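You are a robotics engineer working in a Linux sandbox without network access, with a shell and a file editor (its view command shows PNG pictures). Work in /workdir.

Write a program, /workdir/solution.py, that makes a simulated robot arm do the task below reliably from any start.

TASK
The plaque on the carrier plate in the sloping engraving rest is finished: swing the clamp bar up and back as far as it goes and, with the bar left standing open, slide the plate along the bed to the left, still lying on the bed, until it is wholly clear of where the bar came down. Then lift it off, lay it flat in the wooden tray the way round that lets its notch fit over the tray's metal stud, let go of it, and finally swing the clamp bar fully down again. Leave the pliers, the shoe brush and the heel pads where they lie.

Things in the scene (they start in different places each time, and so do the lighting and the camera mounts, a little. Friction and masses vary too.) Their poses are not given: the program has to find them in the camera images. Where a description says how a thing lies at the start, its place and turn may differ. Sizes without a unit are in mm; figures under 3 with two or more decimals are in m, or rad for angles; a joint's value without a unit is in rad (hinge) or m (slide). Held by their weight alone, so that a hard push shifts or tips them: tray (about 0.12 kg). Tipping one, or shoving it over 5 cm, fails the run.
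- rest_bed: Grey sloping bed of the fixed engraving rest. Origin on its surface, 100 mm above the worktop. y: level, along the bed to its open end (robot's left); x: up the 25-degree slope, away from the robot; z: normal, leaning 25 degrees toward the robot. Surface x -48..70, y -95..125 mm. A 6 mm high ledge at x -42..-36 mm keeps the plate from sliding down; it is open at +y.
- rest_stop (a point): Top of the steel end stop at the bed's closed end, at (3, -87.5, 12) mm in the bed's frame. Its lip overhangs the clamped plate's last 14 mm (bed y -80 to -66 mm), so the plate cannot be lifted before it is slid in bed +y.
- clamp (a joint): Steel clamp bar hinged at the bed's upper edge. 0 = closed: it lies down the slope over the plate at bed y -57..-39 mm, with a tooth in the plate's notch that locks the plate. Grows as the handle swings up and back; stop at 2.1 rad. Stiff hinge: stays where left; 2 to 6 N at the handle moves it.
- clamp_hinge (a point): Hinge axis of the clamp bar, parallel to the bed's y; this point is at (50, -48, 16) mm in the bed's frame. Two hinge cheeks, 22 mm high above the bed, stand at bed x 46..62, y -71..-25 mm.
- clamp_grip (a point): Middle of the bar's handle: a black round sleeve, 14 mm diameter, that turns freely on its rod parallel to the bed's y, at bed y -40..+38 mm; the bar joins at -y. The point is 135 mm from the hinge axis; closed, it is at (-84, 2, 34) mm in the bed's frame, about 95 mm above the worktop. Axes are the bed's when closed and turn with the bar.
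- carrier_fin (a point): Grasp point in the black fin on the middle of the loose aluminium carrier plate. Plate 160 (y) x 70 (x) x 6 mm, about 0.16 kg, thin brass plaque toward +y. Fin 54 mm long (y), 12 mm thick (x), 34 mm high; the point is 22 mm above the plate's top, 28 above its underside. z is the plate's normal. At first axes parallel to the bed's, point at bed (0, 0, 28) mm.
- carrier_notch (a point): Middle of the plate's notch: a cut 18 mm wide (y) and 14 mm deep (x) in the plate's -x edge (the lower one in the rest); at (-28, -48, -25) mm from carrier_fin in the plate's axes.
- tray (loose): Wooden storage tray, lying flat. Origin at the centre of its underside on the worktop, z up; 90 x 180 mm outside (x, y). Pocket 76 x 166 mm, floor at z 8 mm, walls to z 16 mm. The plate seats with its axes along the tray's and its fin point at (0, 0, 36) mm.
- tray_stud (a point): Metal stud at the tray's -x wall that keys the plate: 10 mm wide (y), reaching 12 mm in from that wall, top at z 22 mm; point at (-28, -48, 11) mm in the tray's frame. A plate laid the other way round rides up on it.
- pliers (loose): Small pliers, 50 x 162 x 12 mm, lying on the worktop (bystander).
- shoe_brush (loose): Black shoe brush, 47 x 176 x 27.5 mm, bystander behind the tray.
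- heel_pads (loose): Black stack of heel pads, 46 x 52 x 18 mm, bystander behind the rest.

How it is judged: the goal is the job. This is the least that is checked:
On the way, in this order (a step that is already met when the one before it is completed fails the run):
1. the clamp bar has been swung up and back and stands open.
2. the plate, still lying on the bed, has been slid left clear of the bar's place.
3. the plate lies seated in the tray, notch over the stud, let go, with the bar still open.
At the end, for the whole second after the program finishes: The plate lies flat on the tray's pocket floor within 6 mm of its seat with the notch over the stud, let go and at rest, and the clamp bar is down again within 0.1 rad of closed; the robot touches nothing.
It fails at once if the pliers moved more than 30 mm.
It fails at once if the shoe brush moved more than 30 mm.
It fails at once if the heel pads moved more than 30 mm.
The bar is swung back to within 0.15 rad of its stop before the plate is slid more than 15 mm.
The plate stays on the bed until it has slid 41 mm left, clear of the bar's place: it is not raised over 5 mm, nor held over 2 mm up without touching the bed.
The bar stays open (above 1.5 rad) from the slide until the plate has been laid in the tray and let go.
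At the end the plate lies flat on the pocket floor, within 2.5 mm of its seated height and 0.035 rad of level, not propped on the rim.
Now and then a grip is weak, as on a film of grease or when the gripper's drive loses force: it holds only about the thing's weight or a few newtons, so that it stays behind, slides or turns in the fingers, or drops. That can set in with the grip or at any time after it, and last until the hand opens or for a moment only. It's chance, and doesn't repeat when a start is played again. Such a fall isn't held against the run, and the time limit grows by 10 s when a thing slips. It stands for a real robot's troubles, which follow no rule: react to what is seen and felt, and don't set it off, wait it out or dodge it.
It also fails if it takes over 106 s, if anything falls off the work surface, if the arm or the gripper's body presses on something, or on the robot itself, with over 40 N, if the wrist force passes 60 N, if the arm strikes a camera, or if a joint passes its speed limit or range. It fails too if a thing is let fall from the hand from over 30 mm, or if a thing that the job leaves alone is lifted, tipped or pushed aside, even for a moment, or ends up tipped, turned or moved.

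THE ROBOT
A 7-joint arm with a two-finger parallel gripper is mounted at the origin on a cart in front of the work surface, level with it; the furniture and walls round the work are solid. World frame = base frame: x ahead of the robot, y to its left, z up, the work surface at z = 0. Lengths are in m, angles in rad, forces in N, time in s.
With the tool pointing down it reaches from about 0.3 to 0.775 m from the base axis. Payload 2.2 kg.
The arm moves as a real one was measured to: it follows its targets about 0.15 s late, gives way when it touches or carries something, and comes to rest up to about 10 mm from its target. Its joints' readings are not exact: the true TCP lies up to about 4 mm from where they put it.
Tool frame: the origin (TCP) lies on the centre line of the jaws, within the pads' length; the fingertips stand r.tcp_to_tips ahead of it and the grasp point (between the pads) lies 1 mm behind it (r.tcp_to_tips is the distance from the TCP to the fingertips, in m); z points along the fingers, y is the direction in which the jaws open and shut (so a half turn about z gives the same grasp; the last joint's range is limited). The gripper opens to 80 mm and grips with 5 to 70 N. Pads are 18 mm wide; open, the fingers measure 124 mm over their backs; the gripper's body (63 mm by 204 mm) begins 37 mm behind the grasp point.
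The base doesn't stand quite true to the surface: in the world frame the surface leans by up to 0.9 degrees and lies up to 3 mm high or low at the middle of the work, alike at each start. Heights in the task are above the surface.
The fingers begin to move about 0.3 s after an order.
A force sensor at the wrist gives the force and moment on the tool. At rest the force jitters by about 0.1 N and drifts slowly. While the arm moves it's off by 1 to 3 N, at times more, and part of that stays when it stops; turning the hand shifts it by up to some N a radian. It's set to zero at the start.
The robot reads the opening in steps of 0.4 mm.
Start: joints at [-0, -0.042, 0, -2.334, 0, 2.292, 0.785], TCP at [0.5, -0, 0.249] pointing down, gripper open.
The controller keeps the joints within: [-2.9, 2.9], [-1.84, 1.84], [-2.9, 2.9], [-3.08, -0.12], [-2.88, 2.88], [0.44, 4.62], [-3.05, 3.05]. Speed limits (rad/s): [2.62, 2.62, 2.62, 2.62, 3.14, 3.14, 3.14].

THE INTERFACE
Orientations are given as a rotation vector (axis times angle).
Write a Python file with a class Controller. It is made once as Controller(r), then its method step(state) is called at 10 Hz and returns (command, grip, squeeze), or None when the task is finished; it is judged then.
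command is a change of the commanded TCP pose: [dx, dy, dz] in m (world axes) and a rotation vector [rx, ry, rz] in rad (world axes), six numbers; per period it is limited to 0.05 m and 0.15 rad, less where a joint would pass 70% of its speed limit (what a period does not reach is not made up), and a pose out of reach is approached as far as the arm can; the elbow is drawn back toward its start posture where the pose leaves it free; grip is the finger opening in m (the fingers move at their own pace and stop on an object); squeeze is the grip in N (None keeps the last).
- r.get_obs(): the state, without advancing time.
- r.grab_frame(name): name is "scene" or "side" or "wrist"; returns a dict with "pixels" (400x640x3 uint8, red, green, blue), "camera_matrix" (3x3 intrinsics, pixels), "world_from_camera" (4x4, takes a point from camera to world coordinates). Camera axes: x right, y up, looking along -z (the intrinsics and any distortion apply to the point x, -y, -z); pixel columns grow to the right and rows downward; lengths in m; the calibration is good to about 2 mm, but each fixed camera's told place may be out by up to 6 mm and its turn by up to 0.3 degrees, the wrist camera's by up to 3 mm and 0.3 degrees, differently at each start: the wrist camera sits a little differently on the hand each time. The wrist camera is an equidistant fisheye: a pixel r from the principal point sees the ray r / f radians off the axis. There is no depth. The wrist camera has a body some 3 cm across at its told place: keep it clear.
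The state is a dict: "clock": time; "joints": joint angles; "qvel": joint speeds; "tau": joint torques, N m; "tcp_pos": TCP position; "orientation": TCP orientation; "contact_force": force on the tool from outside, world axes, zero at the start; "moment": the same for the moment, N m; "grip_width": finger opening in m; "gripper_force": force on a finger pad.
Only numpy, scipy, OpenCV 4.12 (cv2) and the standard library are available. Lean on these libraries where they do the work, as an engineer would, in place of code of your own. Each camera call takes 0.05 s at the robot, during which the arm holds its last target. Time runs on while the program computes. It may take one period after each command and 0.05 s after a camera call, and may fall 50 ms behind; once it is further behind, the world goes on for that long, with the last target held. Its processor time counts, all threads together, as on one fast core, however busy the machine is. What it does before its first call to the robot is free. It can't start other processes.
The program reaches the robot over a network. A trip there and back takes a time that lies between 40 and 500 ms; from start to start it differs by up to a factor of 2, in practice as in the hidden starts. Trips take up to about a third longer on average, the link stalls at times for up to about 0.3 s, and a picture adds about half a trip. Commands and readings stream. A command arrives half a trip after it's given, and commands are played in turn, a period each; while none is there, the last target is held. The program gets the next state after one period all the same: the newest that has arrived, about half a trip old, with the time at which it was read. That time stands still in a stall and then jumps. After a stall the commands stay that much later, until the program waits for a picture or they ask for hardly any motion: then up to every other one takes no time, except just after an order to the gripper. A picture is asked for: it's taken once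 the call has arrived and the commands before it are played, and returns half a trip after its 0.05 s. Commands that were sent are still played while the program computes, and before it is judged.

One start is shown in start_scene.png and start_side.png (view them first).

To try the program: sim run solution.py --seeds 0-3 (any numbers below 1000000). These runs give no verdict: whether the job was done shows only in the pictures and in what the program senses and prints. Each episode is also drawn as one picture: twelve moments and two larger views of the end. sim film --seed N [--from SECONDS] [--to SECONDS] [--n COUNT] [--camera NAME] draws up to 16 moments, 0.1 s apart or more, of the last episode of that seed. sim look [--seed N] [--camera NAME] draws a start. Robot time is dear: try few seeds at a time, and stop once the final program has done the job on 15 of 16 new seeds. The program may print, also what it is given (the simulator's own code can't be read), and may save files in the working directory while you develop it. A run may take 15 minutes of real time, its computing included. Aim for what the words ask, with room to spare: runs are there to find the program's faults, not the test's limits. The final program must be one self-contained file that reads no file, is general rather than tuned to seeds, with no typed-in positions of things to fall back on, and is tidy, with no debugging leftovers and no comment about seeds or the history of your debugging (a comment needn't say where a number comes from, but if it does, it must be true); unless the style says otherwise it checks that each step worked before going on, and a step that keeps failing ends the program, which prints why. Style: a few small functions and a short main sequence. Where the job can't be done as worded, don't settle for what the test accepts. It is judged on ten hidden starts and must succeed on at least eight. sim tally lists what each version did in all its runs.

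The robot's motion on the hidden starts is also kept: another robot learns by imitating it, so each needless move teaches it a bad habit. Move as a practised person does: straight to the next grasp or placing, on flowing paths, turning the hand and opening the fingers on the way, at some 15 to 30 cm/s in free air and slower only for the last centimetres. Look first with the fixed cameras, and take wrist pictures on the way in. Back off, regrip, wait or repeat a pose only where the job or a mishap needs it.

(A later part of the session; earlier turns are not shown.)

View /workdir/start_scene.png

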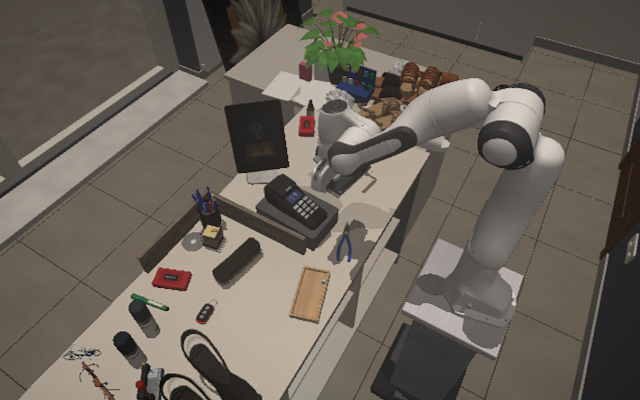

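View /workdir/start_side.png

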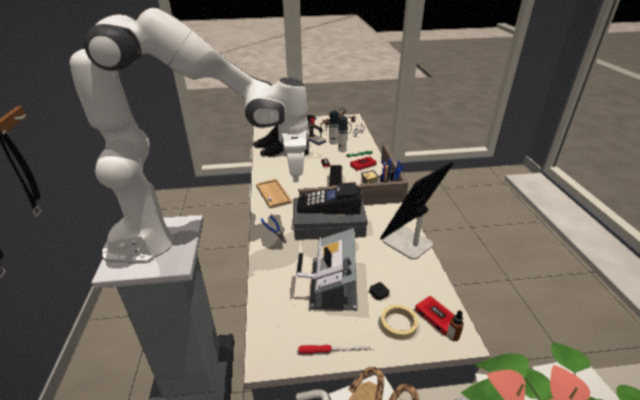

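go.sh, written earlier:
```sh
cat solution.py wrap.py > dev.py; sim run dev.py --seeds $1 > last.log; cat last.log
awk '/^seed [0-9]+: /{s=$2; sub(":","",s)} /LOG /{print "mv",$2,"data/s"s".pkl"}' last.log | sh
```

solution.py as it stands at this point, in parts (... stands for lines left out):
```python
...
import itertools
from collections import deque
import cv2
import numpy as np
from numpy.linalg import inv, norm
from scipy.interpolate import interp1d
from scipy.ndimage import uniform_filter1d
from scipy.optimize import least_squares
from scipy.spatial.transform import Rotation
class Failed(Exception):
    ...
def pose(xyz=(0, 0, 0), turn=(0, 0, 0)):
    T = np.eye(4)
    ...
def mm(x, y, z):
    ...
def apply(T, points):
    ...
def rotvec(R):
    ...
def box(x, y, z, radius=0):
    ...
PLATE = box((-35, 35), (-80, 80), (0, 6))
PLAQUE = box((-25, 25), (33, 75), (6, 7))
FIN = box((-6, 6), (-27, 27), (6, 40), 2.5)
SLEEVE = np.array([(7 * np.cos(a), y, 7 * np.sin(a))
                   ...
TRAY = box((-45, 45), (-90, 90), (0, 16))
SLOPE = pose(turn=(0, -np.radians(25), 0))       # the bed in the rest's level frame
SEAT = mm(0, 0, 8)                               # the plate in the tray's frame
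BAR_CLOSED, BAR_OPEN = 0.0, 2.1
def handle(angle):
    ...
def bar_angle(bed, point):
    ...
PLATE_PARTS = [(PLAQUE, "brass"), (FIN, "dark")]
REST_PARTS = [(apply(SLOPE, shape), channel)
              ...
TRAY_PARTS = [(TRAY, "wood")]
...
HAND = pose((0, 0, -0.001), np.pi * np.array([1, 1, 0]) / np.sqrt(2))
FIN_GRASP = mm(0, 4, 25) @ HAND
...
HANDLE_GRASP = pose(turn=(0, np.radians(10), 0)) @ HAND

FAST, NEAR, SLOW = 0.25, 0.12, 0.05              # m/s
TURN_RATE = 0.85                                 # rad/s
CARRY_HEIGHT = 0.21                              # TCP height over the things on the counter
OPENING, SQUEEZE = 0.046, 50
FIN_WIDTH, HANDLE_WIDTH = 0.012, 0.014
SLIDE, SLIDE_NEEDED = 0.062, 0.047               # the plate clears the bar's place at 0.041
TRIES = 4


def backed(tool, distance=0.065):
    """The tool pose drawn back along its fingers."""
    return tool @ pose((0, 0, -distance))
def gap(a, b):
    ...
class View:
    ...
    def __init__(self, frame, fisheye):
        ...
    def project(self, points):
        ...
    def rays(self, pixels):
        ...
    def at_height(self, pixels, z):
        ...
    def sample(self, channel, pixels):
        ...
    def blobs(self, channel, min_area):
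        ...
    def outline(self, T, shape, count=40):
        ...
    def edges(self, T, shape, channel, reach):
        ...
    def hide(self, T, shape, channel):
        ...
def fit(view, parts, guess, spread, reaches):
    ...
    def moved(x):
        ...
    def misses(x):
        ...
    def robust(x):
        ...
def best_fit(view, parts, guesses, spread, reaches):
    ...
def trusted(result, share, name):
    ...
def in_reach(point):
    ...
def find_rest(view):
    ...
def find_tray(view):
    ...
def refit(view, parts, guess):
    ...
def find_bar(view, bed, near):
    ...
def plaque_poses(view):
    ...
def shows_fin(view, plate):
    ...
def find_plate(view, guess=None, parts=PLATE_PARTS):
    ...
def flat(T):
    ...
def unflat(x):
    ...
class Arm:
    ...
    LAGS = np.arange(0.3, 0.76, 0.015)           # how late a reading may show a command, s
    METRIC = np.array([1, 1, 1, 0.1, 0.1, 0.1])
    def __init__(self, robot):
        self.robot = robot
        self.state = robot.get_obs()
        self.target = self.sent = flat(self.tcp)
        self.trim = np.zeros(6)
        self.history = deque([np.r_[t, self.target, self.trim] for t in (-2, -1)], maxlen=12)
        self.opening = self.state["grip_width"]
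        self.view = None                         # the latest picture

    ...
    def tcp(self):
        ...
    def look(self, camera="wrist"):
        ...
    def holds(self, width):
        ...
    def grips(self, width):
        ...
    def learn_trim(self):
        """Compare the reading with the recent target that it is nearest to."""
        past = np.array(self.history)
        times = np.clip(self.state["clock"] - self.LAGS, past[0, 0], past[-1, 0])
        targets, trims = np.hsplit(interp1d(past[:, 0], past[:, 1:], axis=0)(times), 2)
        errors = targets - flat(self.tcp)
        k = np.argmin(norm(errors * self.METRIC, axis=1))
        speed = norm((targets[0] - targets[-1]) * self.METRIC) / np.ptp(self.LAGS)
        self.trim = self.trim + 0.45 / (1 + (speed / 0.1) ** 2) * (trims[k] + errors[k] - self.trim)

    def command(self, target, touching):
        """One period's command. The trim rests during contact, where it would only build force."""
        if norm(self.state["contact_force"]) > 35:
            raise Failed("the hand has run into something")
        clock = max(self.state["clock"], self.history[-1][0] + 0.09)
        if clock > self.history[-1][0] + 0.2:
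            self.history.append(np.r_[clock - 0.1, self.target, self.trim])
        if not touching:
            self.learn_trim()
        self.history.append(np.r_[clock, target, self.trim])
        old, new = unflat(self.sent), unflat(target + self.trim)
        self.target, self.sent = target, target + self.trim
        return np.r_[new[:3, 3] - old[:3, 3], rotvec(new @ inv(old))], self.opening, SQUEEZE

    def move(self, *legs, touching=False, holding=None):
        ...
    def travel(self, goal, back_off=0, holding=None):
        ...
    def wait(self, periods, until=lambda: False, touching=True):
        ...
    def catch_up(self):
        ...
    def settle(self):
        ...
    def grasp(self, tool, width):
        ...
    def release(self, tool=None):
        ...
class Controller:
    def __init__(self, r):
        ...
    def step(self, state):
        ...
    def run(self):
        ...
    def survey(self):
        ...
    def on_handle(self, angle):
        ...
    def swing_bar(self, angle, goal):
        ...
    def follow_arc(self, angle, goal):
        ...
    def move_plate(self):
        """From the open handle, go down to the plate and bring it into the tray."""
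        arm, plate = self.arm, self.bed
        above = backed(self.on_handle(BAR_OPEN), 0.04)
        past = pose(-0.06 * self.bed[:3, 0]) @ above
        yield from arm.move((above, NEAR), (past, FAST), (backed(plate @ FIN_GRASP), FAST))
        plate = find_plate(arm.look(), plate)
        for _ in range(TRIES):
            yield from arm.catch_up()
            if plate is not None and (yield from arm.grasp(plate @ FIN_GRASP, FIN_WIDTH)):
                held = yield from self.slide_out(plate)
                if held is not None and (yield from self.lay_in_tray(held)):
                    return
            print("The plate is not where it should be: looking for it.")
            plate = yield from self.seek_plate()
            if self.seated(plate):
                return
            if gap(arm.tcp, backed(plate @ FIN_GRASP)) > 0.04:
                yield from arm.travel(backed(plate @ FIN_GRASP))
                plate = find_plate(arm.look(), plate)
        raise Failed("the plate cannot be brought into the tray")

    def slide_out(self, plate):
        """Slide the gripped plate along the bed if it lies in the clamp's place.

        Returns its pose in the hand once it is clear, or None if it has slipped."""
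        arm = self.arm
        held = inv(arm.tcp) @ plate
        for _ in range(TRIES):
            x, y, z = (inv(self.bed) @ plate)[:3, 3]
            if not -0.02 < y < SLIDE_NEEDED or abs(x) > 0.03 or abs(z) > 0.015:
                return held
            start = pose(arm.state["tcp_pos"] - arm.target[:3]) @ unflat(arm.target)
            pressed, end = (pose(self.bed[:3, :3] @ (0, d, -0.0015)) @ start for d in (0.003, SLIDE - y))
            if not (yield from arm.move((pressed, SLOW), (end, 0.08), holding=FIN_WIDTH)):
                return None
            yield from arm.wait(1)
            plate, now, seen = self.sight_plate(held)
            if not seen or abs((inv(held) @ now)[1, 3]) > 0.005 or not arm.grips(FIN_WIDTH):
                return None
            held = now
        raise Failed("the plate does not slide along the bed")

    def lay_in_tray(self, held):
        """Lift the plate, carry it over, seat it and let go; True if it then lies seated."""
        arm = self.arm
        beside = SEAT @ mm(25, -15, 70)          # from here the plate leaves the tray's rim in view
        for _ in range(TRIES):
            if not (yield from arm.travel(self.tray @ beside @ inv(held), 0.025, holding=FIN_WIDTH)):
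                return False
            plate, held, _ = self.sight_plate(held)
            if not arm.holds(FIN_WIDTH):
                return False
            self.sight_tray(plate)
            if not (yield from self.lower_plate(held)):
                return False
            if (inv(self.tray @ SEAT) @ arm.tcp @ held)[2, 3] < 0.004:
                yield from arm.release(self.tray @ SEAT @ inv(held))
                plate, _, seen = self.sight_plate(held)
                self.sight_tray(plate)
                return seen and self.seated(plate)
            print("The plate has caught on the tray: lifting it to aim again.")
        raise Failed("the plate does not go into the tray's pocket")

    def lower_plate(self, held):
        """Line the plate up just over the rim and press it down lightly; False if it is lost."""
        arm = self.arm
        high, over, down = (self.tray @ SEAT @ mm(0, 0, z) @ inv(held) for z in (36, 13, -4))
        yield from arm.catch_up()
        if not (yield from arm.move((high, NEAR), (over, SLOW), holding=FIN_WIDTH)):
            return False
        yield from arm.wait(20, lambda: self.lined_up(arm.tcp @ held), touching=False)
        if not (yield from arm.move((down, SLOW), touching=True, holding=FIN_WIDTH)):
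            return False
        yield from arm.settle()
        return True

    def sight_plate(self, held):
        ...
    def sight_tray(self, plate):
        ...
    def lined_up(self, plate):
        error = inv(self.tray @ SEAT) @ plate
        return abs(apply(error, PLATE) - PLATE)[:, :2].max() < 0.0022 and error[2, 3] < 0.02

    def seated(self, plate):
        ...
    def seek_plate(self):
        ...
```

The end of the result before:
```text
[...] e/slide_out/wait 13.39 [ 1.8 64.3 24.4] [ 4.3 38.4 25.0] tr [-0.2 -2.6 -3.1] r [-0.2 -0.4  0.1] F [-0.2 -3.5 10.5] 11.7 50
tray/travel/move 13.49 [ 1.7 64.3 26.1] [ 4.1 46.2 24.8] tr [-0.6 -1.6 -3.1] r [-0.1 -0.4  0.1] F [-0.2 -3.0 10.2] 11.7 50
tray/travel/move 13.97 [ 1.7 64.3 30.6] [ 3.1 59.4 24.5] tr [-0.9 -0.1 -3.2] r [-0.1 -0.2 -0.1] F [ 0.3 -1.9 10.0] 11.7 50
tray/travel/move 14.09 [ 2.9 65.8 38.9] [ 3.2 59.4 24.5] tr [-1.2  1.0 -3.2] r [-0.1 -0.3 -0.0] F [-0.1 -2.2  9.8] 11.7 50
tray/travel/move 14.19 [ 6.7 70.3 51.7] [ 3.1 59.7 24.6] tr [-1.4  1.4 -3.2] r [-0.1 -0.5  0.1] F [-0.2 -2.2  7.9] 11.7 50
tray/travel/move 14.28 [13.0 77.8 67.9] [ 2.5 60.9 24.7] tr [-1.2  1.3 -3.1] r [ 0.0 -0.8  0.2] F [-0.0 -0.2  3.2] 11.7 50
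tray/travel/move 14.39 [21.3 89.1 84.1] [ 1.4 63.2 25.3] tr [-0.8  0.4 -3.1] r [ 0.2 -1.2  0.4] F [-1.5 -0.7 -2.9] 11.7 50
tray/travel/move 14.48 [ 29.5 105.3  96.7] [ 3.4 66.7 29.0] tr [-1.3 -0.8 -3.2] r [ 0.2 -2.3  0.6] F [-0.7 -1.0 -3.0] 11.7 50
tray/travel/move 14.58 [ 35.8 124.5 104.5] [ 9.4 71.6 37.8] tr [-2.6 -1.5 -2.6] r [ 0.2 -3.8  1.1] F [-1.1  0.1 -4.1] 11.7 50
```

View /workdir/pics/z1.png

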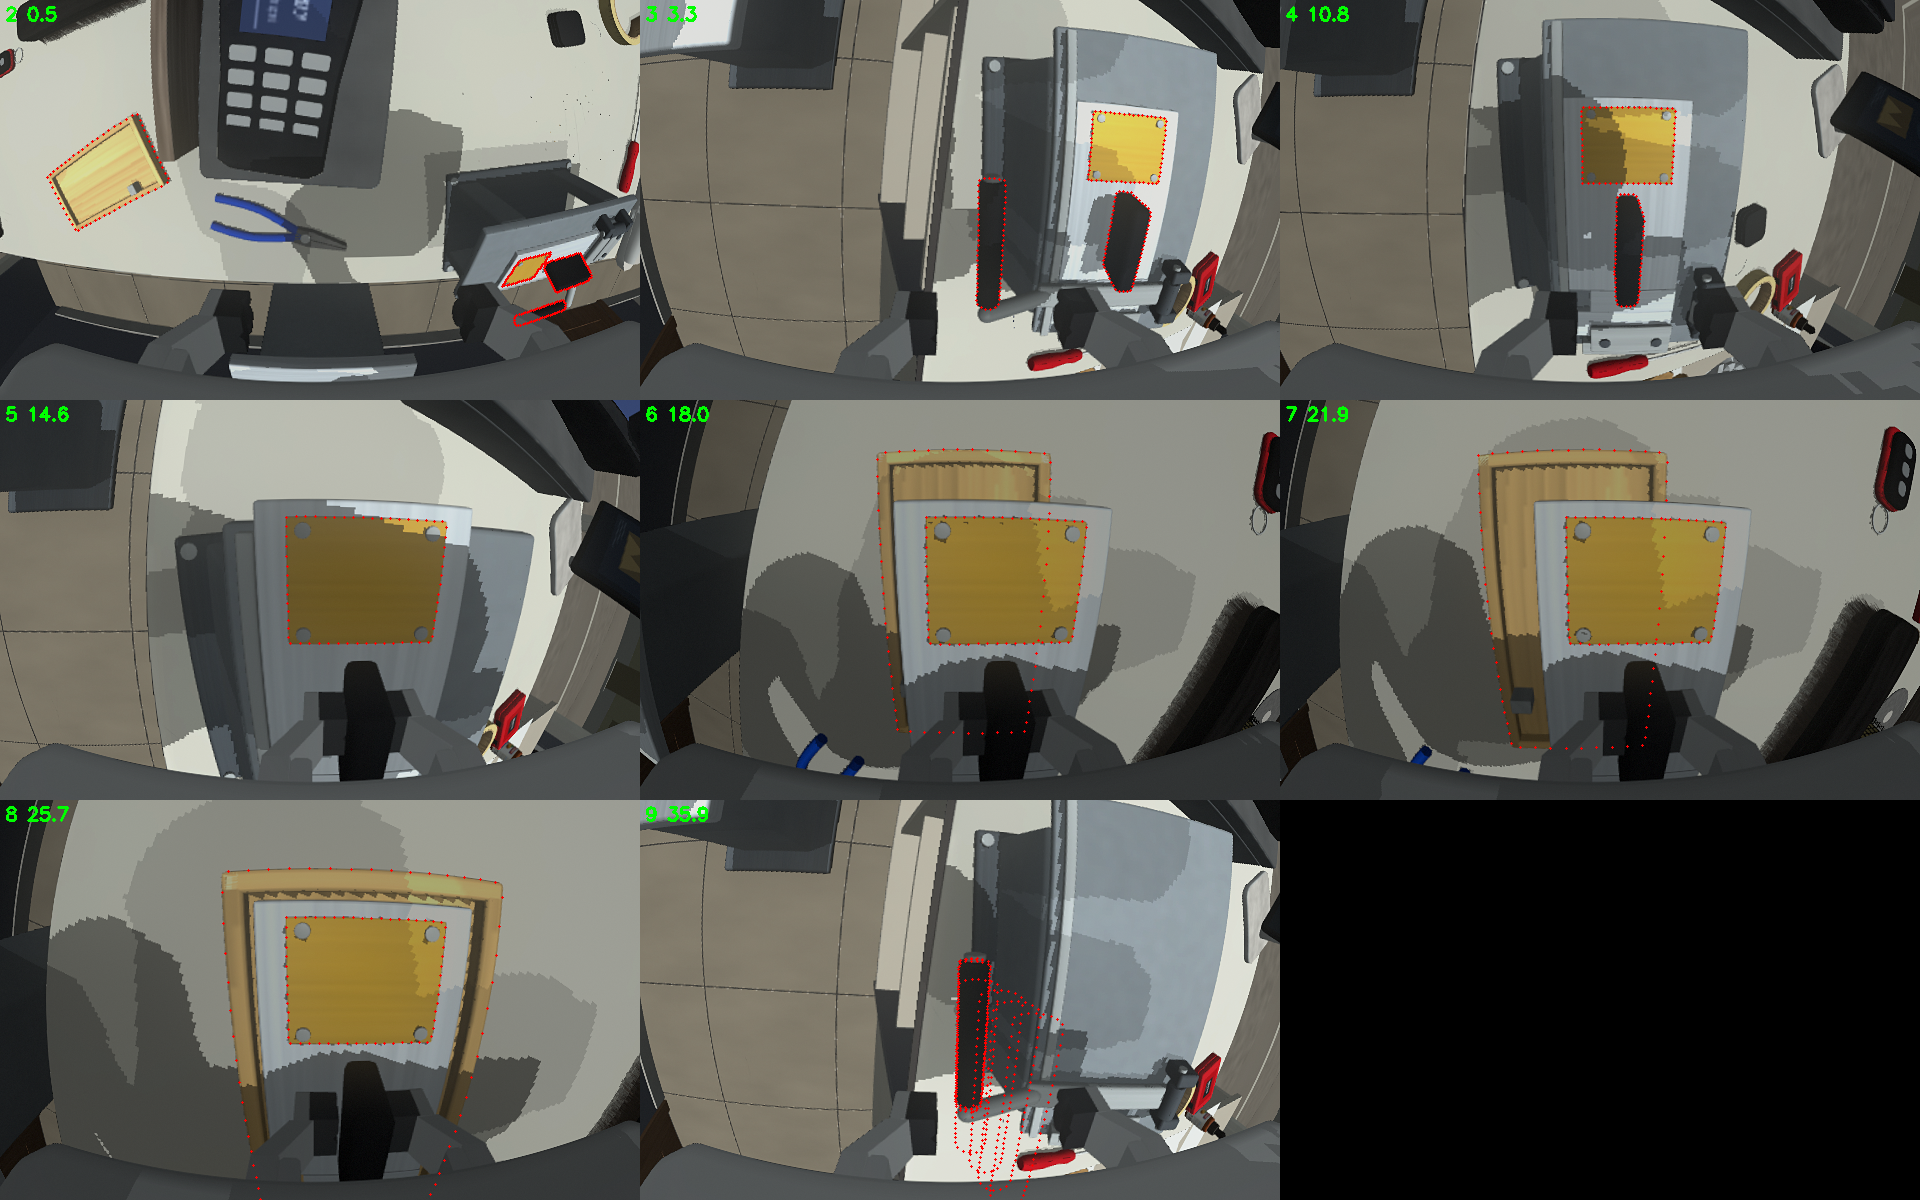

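```bash
cd /workdir; cat > yw.py <<'E'
from solution import *
import pickle,sys
np.set_printoptions(precision=1,suppress=True,linewidth=250,floatmode='fixed',sign=' ')
for s in sys.argv[1:]:
    L=pickle.load(open(f'data/s{s}.pkl','rb')); S=L['steps']; I=[i for i,x in enumerate(S) if 'lower_plate' in x[0]]; S=S[I[0]-4:I[0]+30]
    g=S[-8][2][5]
    print(s,'tgt ',np.degrees([x[2][5]-g for x in S])); print(s,'trim',np.degrees([x[3][5] for x in S]))
    print(s,'meas',np.degrees([flat(pose(x[1]['tcp_pos'],x[1]['orientation']))[5]-g for x in S]))
    print(s,'v13 ',np.degrees([x[1]['qvel'][0]+x[1]['qvel'][2] for x in S])/10)
    print(s,'v7  ',np.degrees([x[1]['qvel'][6] for x in S])/10); print()
E
python3 yw.py 100 102 103 104 107 14 16
```

```text
100 tgt  [-0.1 -0.2 -0.2 -0.2 -0.2 -0.2 -0.2 -0.1 -0.0 -0.0 -0.0 -0.0 -0.0 -0.0 -0.0 -0.0 -0.0 -0.0  0.0  0.0  0.0  0.0  0.0  0.0  0.0  0.0  0.0  0.0  0.0  0.0 -0.0 -0.0 -0.0 -0.0]
100 trim [-1.0 -1.0 -1.0 -1.0 -0.7 -0.5 -0.4 -0.4 -0.4 -0.4 -0.3 -0.3 -0.3 -0.3 -0.3 -0.2 -0.2 -0.2 -0.2 -0.2 -0.2 -0.2 -0.2 -0.2 -0.2 -0.2 -0.2 -0.2 -0.2 -0.2 -0.2 -0.2 -0.2 -0.2]
100 meas [ 1.2  0.8  0.5 -0.0 -0.3 -0.9 -0.9 -0.9 -0.8 -0.6 -0.5 -0.3 -0.2 -0.1 -0.1 -0.2 -0.2 -0.1 -0.1  0.0  0.2  0.2  0.3  0.3  0.4  0.4  0.4  0.4  0.3  0.1  0.0 -0.1 -0.3 -0.4]
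100 v13  [ 1.7  1.3  1.2  0.9  0.5 -0.0 -0.0  0.0  0.2  0.4  0.5  0.6  0.4  0.2 -0.0 -0.1 -0.0  0.0  0.1  0.1  0.1  0.1  0.0  0.0 -0.0  0.0  0.0  0.1  0.0  0.0  0.1  0.1  0.0  0.0]
100 v7   [ 2.8  3.0  3.1  2.5  1.6 -0.0 -0.0 -0.0  0.1  0.4  0.7  0.8  0.7  0.4  0.2  0.0  0.0 -0.0  0.0  0.0  0.0  0.0 -0.0  0.0  0.0  0.0  0.0  0.0 -0.0 -0.0  0.0 -0.0  0.0 -0.1]

102 tgt  [ 0.0 -0.1 -0.2 -0.3 -0.3 -0.2 -0.2 -0.1 -0.1 -0.0 -0.0 -0.0 -0.0 -0.0 -0.0 -0.0 -0.0 -0.0 -0.0  0.0  0.0  0.0  0.0  0.0  0.0  0.0  0.0  0.0  0.0  0.0  0.0 -0.0 -0.0 -0.0]
102 trim [-1.0 -1.0 -1.0 -1.0 -1.0 -1.0 -0.9 -0.9 -0.9 -1.0 -1.0 -1.0 -1.0 -1.0 -1.0 -1.0 -1.0 -0.9 -0.8 -0.8 -0.8 -0.8 -0.8 -0.8 -0.8 -0.8 -0.8 -0.8 -0.8 -0.8 -0.8 -0.8 -0.8 -0.8]
102 meas [ 1.5  0.9  0.5  0.3 -0.0 -0.3 -0.3 -0.3 -0.3 -0.2 -0.1  0.0  0.1  0.1  0.0 -0.1 -0.2 -0.3 -0.4 -0.5 -0.5 -0.6 -0.6 -0.7 -0.8 -0.9 -1.0 -1.0 -1.1 -1.2 -1.2 -1.3 -1.3 -1.3]
102 v13  [ 1.3  1.0  0.8  0.8  0.7 -0.1 -0.0  0.1  0.2  0.4  0.5  0.5  0.3  0.1 -0.0 -0.1 -0.1 -0.0  0.0  0.0  0.0  0.0  0.0 -0.0 -0.0 -0.0 -0.0 -0.0 -0.0 -0.0 -0.0  0.0 -0.0  0.0]
102 v7   [ 1.5  1.2  1.0  0.9  0.7  0.0 -0.0 -0.0  0.0  0.1  0.3  0.4  0.3  0.1  0.0  0.0 -0.0 -0.0 -0.0  0.0  0.0 -0.0 -0.0 -0.0 -0.0 -0.0 -0.0 -0.0  0.0  0.0 -0.0 -0.1 -0.1 -0.1]

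103 tgt  [-0.0  0.1  0.2  0.2  0.2  0.2  0.1  0.1  0.0  0.0  0.0  0.0  0.0  0.0  0.0  0.0  0.0  0.0  0.0  0.0  0.0  0.0  0.0  0.0  0.0  0.0  0.0  0.0  0.0  0.0  0.0  0.0  0.0  0.0]
103 trim [-0.7 -0.7 -0.7 -0.6 -0.6 -0.5 -0.5 -0.4 -0.4 -0.5 -0.6 -0.7 -0.8 -0.8 -0.9 -0.9 -0.8 -0.7 -0.7 -0.7 -0.7 -0.7 -0.7 -0.7 -0.7 -0.7 -0.7 -0.7 -0.7 -0.7 -0.1  0.3  0.4  0.7]
103 meas [-1.4 -1.1 -0.9 -0.6 -0.4 -0.0 -0.0 -0.0  0.1  0.4  0.5  0.6  0.6  0.5  0.4  0.2 -0.1 -0.4 -0.6 -1.0 -1.2 -1.2 -1.2 -1.2 -1.2 -1.2 -1.2 -1.3 -1.3 -1.3 -1.3 -1.3 -1.3 -1.3]
103 v13  [ 0.9  0.7  0.7  0.7  0.6 -0.0 -0.0  0.1  0.1  0.2  0.2  0.2  0.2 -0.0 -0.1 -0.1 -0.0  0.0  0.1  0.1  0.1  0.0  0.0  0.0  0.0  0.0  0.1  0.1  0.1  0.1  0.0  0.0  0.0  0.0]
103 v7   [ 2.9  2.4  2.0  1.2  0.6  0.0 -0.0 -0.0  0.0  0.2  0.4  0.5  0.5  0.2  0.0 -0.0  0.0  0.0  0.0  0.0 -0.3 -0.4 -0.4 -0.3 -0.3 -0.2 -0.0 -0.2 -0.2 -0.3 -0.3 -0.3 -0.3 -0.4]

104 tgt  [-0.3 -0.2 -0.1 -0.1 -0.1 -0.1 -0.1 -0.1 -0.0 -0.0 -0.0 -0.0 -0.0 -0.0 -0.0 -0.0 -0.0 -0.0 -0.0 -0.0 -0.0  0.0  0.0  0.0  0.0  0.0  0.0  0.0  0.0  0.0  0.0  0.0  0.0  0.0]
104 trim [-0.7 -0.7 -0.7 -0.7 -0.6 -0.5 -0.5 -0.5 -0.5 -0.6 -0.7 -0.7 -0.8 -0.8 -0.9 -0.9 -0.9 -0.8 -0.7 -0.6 -0.4 -0.4 -0.4 -0.4 -0.4 -0.4 -0.4 -0.4 -0.4 -0.4 -0.4 -0.4 -0.4 -0.4]
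104 meas [-1.7 -1.4 -1.2 -0.9 -0.7 -0.3 -0.4 -0.3 -0.2 -0.0  0.1  0.2  0.4  0.4  0.4  0.3  0.1 -0.1 -0.2 -0.4 -0.6 -0.8 -0.9 -1.0 -1.0 -1.0 -1.0 -1.0 -1.0 -1.0 -1.0 -1.0 -1.0 -1.0]
104 v13  [ 1.6  1.1  0.9  0.9  0.8 -0.0 -0.0  0.1  0.1  0.2  0.4  0.4  0.3  0.1 -0.0 -0.1 -0.1 -0.0  0.0  0.1  0.1  0.0  0.0 -0.0 -0.1 -0.0 -0.0  0.0 -0.0 -0.0 -0.0  0.0  0.0 -0.0]
104 v7   [ 1.3  1.0  0.8  0.6  0.4 -0.0  0.0 -0.0  0.0  0.2  0.3  0.4  0.4  0.3  0.1 -0.0 -0.0 -0.0  0.0 -0.0 -0.0 -0.0  0.0 -0.0 -0.2 -0.2 -0.1 -0.1 -0.1 -0.1 -0.2 -0.1 -0.1 -0.1]

107 tgt  [ 0.7  0.3  0.0 -0.1 -0.1 -0.1 -0.0 -0.0 -0.0 -0.0 -0.0  0.0  0.0  0.0  0.0  0.0  0.0  0.0  0.0  0.0  0.0  0.0  0.0  0.0  0.0  0.0  0.0  0.0  0.0  0.0  0.0  0.0  0.0  0.0]
107 trim [-1.4 -1.4 -1.4 -1.3 -1.1 -0.9 -0.7 -0.7 -0.6 -0.6 -0.6 -0.6 -0.6 -0.6 -0.6 -0.7 -0.7 -0.7 -0.6 -0.6 -0.6 -0.6 -0.6 -0.6 -0.6 -0.6 -0.6 -0.6 -0.6 -0.6 -0.6 -0.6 -0.6 -0.6]
107 meas [ 4.4  3.0  2.0  1.1  0.4 -0.8 -0.9 -0.8 -0.6 -0.4 -0.2 -0.1 -0.0  0.0  0.1  0.1  0.1  0.1 -0.1 -0.5 -0.8 -1.0 -1.1 -1.1 -1.1 -1.1 -1.1 -1.1 -1.1 -1.1 -1.1 -1.1 -1.1 -1.1]
107 v13  [ 1.5  1.0  0.8  0.8  0.7  0.0 -0.0  0.0  0.3  0.5  0.6  0.4  0.2 -0.1 -0.2 -0.1  0.0  0.1  0.1  0.1  0.1  0.0  0.0  0.0  0.0  0.0  0.0  0.0  0.0 -0.0  0.0  0.1  0.0  0.1]
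107 v7   [ 4.5  3.9  3.5  2.9  2.2  0.1  0.0 -0.0  0.2  0.4  0.5  0.5  0.3  0.1 -0.0  0.0  0.0 -0.0 -0.0  0.0 -0.0 -0.3 -0.4 -0.3 -0.3 -0.2 -0.2 -0.1 -0.0 -0.2 -0.3 -0.3 -0.3 -0.3]

14 tgt  [ 1.3  0.4 -0.0 -0.1 -0.1 -0.1 -0.1 -0.0 -0.0 -0.0 -0.0  0.0  0.0  0.0  0.0  0.0  0.0  0.0  0.0  0.0  0.0  0.0  0.0  0.0  0.0  0.0  0.0  0.0  0.0  0.0  0.0  0.0  0.0  0.0]
14 trim [-1.3 -1.4 -1.4 -1.4 -1.0 -0.7 -0.6 -0.5 -0.5 -0.6 -0.5 -0.4 -0.4 -0.4 -0.3 -0.3 -0.2 -0.2 -0.2 -0.2 -0.3 -0.5 -0.6 -0.6 -0.6 -0.4 -0.2  0.1  0.3  0.4  0.6  0.6  0.6  0.6]
14 meas [16.2 12.9 11.3  8.2  6.1 -1.0 -1.1 -1.1 -1.0 -0.8 -0.5 -0.4 -0.3 -0.3 -0.3 -0.3 -0.3 -0.3 -0.2 -0.0  0.1  0.3  0.4  0.3  0.0 -0.3 -0.7 -0.9 -1.0 -1.0 -0.8 -0.7 -0.5 -0.4]
14 v13  [ 2.5  2.2  1.9  1.4  1.2  0.0 -0.0  0.0  0.2  0.4  0.6  0.6  0.4  0.2 -0.0 -0.1 -0.1 -0.0  0.1  0.1  0.2  0.1  0.1  0.1  0.0 -0.0  0.0  0.1  0.1  0.1  0.1  0.0  0.0  0.0]
14 v7   [ 6.4  6.0  5.9  5.7  5.5  0.1  0.0 -0.0  0.1  0.4  0.8  1.0  0.7  0.4  0.1  0.0  0.0 -0.0 -0.0 -0.0  0.0  0.0  0.0 -0.0 -0.0 -0.0 -0.0 -0.3 -0.3 -0.4 -0.5 -0.5 -0.3 -0.4]

16 tgt  [-0.5 -0.2 -0.0  0.0  0.0  0.0  0.0  0.0  0.0  0.0  0.0  0.0  0.0  0.0  0.0  0.0  0.0  0.0  0.0  0.0  0.0  0.0  0.0  0.0  0.0  0.0  0.0  0.0  0.0  0.0  0.0  0.0  0.0  0.0]
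16 trim [-0.5 -0.5 -0.5 -0.5 -0.5 -0.4 -0.4 -0.3 -0.3 -0.4 -0.5 -0.6 -0.6 -0.7 -0.8 -0.8 -0.8 -0.8 -0.7 -0.6 -0.4 -0.3 -0.1  0.1  0.4  0.6  0.8  0.9  0.9  0.9  0.9  0.9  0.9  0.9]
16 meas [-4.5 -3.7 -3.0 -2.4 -1.8 -0.1 -0.1 -0.2 -0.1  0.1  0.2  0.4  0.5  0.5  0.6  0.5  0.3  0.1 -0.1 -0.3 -0.5 -0.7 -0.8 -0.9 -1.0 -1.0 -0.9 -0.7 -0.5 -0.3 -0.1  0.1  0.3  0.3]
16 v13  [ 2.2  1.9  1.6  1.4  1.1 -0.1 -0.1  0.0  0.1  0.1  0.2  0.3  0.3  0.1  0.0 -0.1 -0.1 -0.0 -0.0  0.0  0.0  0.0  0.0  0.0 -0.0 -0.0 -0.0 -0.0 -0.0 -0.0 -0.0  0.0  0.0 -0.0]
16 v7   [ 1.2  1.1  0.9  0.8  0.7  0.0 -0.0  0.0 -0.0 -0.0  0.2  0.4  0.4  0.2  0.2 -0.0  0.0  0.0 -0.0  0.0  0.0  0.0  0.0  0.0 -0.1 -0.2 -0.2 -0.3 -0.4 -0.4 -0.4 -0.4 -0.2 -0.1]
```

```bash
cd /workdir; python3 - <<'E'
s=open('solution.py').read()
def rep(a,b):
    global s
    assert s.count(a)==1,a
    s=s.replace(a,b)
rep('''        self.trim = self.trim + 0.45 / (1 + (speed / 0.1) ** 2) * (trims[k] + errors[k] - self.trim)
''','''        wanted = trims[k] + errors[k]
        if speed > 0.01:                         # this much yaw lag is friction and goes on stopping
            wanted[5] -= np.clip(wanted[5], -0.02, 0.02)
        self.trim = self.trim + 0.45 / (1 + (speed / 0.1) ** 2) * (wanted - self.trim)
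''')
rep('''        if not touching:
            self.learn_trim()
''','''        if touching:
            self.touched = clock
        if self.state["clock"] > self.touched + 0.6:
            self.learn_trim()
''')
rep('''        self.opening = self.state["grip_width"]
''','''        self.touched = -np.inf                   # when the last command in contact was given
        self.opening = self.state["grip_width"]
''')
rep("(0, d, -0.0015)","(0, d, -0.002)")
rep('''arm.move((pressed, SLOW), (end, 0.08), holding=FIN_WIDTH)):
                return None
            yield from arm.wait(1)''','''arm.move((pressed, SLOW), (end, 0.08), touching=True, holding=FIN_WIDTH)):
                return None
            yield from arm.wait(2)''')
rep("SLIDE, SLIDE_NEEDED = 0.062,","SLIDE, SLIDE_NEEDED = 0.066,")
rep("inv(held), 0.025, holding","inv(held), 0.04, holding")
rep("error[2, 3] < 0.02\n","error[2, 3] < 0.017\n")
rep("            yield from arm.catch_up()\n            if plate is not None","            yield from arm.catch_up()\n            if plate is not None")
open('solution.py','w').write(s)
E
sh go.sh 102-105 | grep -v -e drawn -e LOG -e printed; python3 sm.py 10{2..5}; python3 yw.py 102 103 104 105 | grep -e meas -e trim
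```

```text
seed 102: ran (32.52 s, 0.1 s of it while the program computed)
  peaks (forces smoothed over 0.04 s; joint_speed as a share of its limit): {'wrist_N': 15.49, 'joint_speed': 0.6}
    Done: the plate lies in the tray and the clamp is closed.
seed 103: ran (33.52 s, 0.06 s of it while the program computed)
  peaks (forces smoothed over 0.04 s; joint_speed as a share of its limit): {'wrist_N': 18.03, 'joint_speed': 0.57}
    Done: the plate lies in the tray and the clamp is closed.
seed 104: ran (32.89 s, 0.05 s of it while the program computed)
  peaks (forces smoothed over 0.04 s; joint_speed as a share of its limit): {'wrist_N': 15.65, 'joint_speed': 0.59}
    Done: the plate lies in the tray and the clamp is closed.
seed 105: ran (33.22 s, 0.13 s of it while the program computed)
  peaks (forces smoothed over 0.04 s; joint_speed as a share of its limit): {'wrist_N': 16.03, 'joint_speed': 0.6}
    Done: the plate lies in the tray and the clamp is closed.
4 run
== seed 102 rest [ 538.4 -245.4   95.2] -4 tray [593.9 316.8  -9.8] -14 maxcpu 0.07 shares [0.97, 1.0, 0.91, 0.95, 1.0, 1.0, 0.6, 1.0, 0.57]
   grasp@5.0(9) [-80.8   1.4  34.3] | swingF 16 | end [133.9   0.9 122.6] F9 | grasp@12.2(9) [ 1.9  2.0 26.6] | 
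   slide dx -0.1..4.4 dz -0.7..0.1 dy 36 Fz -6..3 | hover(1) | seat [-0.4 -0.7  5.1] F[-0.5 -0.3  0.9] | grasp@26.4(9) [134.8   2.1 123.9] | swingF 13 | end [-83.7   2.7  34.3] F13
   final plate [-0.2 -0.6  0.7] [ 0.2 -0.2 -0.6]
== seed 103 rest [ 424.1 -257.3   97.9] 9 tray [481.1 287.8  -7.7] 22 maxcpu 0.07 shares [0.78, 1.0, 0.97, 0.99, 1.0, 1.0, 0.57, 1.0, 0.62]
   grasp@5.6(11) [-85.4  -0.1  30.4] | swingF 18 | end [131.8  -0.4 119.0] F11 | grasp@13.2(9) [ 1.0  2.8 26.6] | 
   slide dx -0.0..2.8 dz -1.0..0.0 dy 43 Fz 1..10 | hover(2) | seat [-1.3  0.2  5.5] F[-1.4  0.5  2.8] | grasp@27.3(9) [134.8   1.2 124.5] | swingF 12 | end [-85.0   1.3  34.2] F17
   final plate [-0.1  0.5  0.7] [ 0.0 -0.3 -0.4]
== seed 104 rest [ 542.0 -283.4   99.4] -8 tray [523.3 348.7  -7.0] 4 maxcpu 0.05 shares [0.98, 1.0, 0.97, 0.99, 1.0, 1.0, 0.57, 1.0, 0.65]
   grasp@5.0(9) [-83.3   1.6  33.6] | swingF 16 | end [134.2   1.6 122.6] F11 | grasp@12.2(9) [ 1.6  2.2 26.5] | 
   slide dx -0.1..5.0 dz -0.8..0.0 dy 50 Fz 0..8 | hover(1) | seat [-0.4 -0.6  5.3] F[-1.1  0.3  3.3] | grasp@26.7(9) [135.9   2.4 122.8] | swingF 14 | end [-83.5   2.5  32.0] F16
   final plate [ 0.0 -0.2  0.7] [ 0.1 -0.2 -0.6]
== seed 105 rest [ 519.7 -281.9   99.2] 1 tray [577.0 298.1  -6.9] 22 maxcpu 0.06 shares [0.98, 1.0, 0.94, 0.94, 1.0, 1.0, 0.57, 1.0, 0.62]
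   grasp@5.1(9) [-86.4   0.7  32.8] | swingF 17 | end [130.5  -0.7 121.3] F11 | grasp@12.5(12) [ 1.4  2.2 27.2] | 
   slide dx 0.0..5.5 dz -1.1..0.0 dy 36 Fz -0..9 | hover(1) | seat [-1.1 -0.1  5.3] F[-2.3 -2.1  4.0] | grasp@27.0(10) [132.4   1.6 122.1] | swingF 15 | end [-87.2   3.0  31.5] F17
   final plate [-0.7  0.2  0.9] [-0.1  0.0 -0.6]
102 trim [-0.1 -0.1 -0.1 -0.1 -0.1 -0.0 -0.0 -0.4 -0.2 -0.1 -0.1 -0.1 -0.1 -0.0 -0.0 -0.0 -0.0 -0.0 -0.0 -0.0 -0.0 -0.0 -0.0 -0.0 -0.0 -0.0 -0.0 -0.0 -0.0 -0.0 -0.0 -0.0 -0.0 -0.0]
102 meas [ 2.0  1.7  1.3  1.0  0.8  0.7  0.6  0.7  0.7  0.8  0.8  0.8  0.8  0.9  0.8  0.7  0.5  0.4  0.3  0.2  0.2  0.1 -0.1 -0.2 -0.3 -0.4 -0.5 -0.5 -0.5 -0.6 -0.6 -0.6 -0.6 -0.6]
103 trim [ 0.0  0.0  0.0  0.0  0.0 -0.1 -0.2 -0.3 -0.2 -0.1 -0.1 -0.0 -0.0 -0.0 -0.0 -0.0 -0.0 -0.0 -0.0 -0.0 -0.0 -0.0 -0.0 -0.0 -0.0 -0.0 -0.0 -0.0 -0.0 -0.0 -0.0 -0.0 -0.0 -0.0]
103 meas [-1.0 -0.7 -0.4 -0.1 -0.1  0.5  0.5  0.6  0.6  0.6  0.6  0.5  0.6  0.6  0.7  0.6  0.6  0.4  0.2 -0.1 -0.4 -0.5 -0.5 -0.5 -0.5 -0.5 -0.5 -0.5 -0.5 -0.5 -0.5 -0.5 -0.5 -0.5]
104 trim [-0.0 -0.0 -0.0 -0.0 -0.0 -0.0 -0.2 -0.3 -0.2 -0.1 -0.1 -0.0 -0.0 -0.0 -0.0 -0.0 -0.0 -0.0 -0.0 -0.0 -0.0 -0.0 -0.0 -0.0 -0.0 -0.0 -0.0 -0.0 -0.0 -0.0 -0.0 -0.0 -0.0 -0.0]
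104 meas [-1.2 -0.8 -0.5 -0.4 -0.1  0.4  0.4  0.4  0.5  0.6  0.6  0.7  0.8  0.9  0.8  0.7  0.5  0.2  0.1 -0.1 -0.3 -0.4 -0.5 -0.5 -0.5 -0.5 -0.5 -0.5 -0.5 -0.6 -0.6 -0.6 -0.6 -0.6]
105 trim [-0.0 -0.0 -0.0 -0.0 -0.0 -0.0 -0.0 -0.2 -0.1 -0.1 -0.0 -0.0 -0.0 -0.0 -0.0 -0.0 -0.0 -0.0 -0.0 -0.0 -0.0 -0.0 -0.0 -0.0 -0.0 -0.0 -0.0 -0.0 -0.0 -0.0 -0.0 -0.0 -0.0 -0.0]
105 meas [-1.9 -1.4 -0.9 -0.4 -0.1  0.5  0.5  0.5  0.6  0.9  1.0  1.0  1.0  0.9  0.7  0.6  0.3  0.1 -0.1 -0.2 -0.4 -0.5 -0.5 -0.5 -0.5 -0.6 -0.5 -0.5 -0.5 -0.6 -0.6 -0.6 -0.6 -0.6]
```

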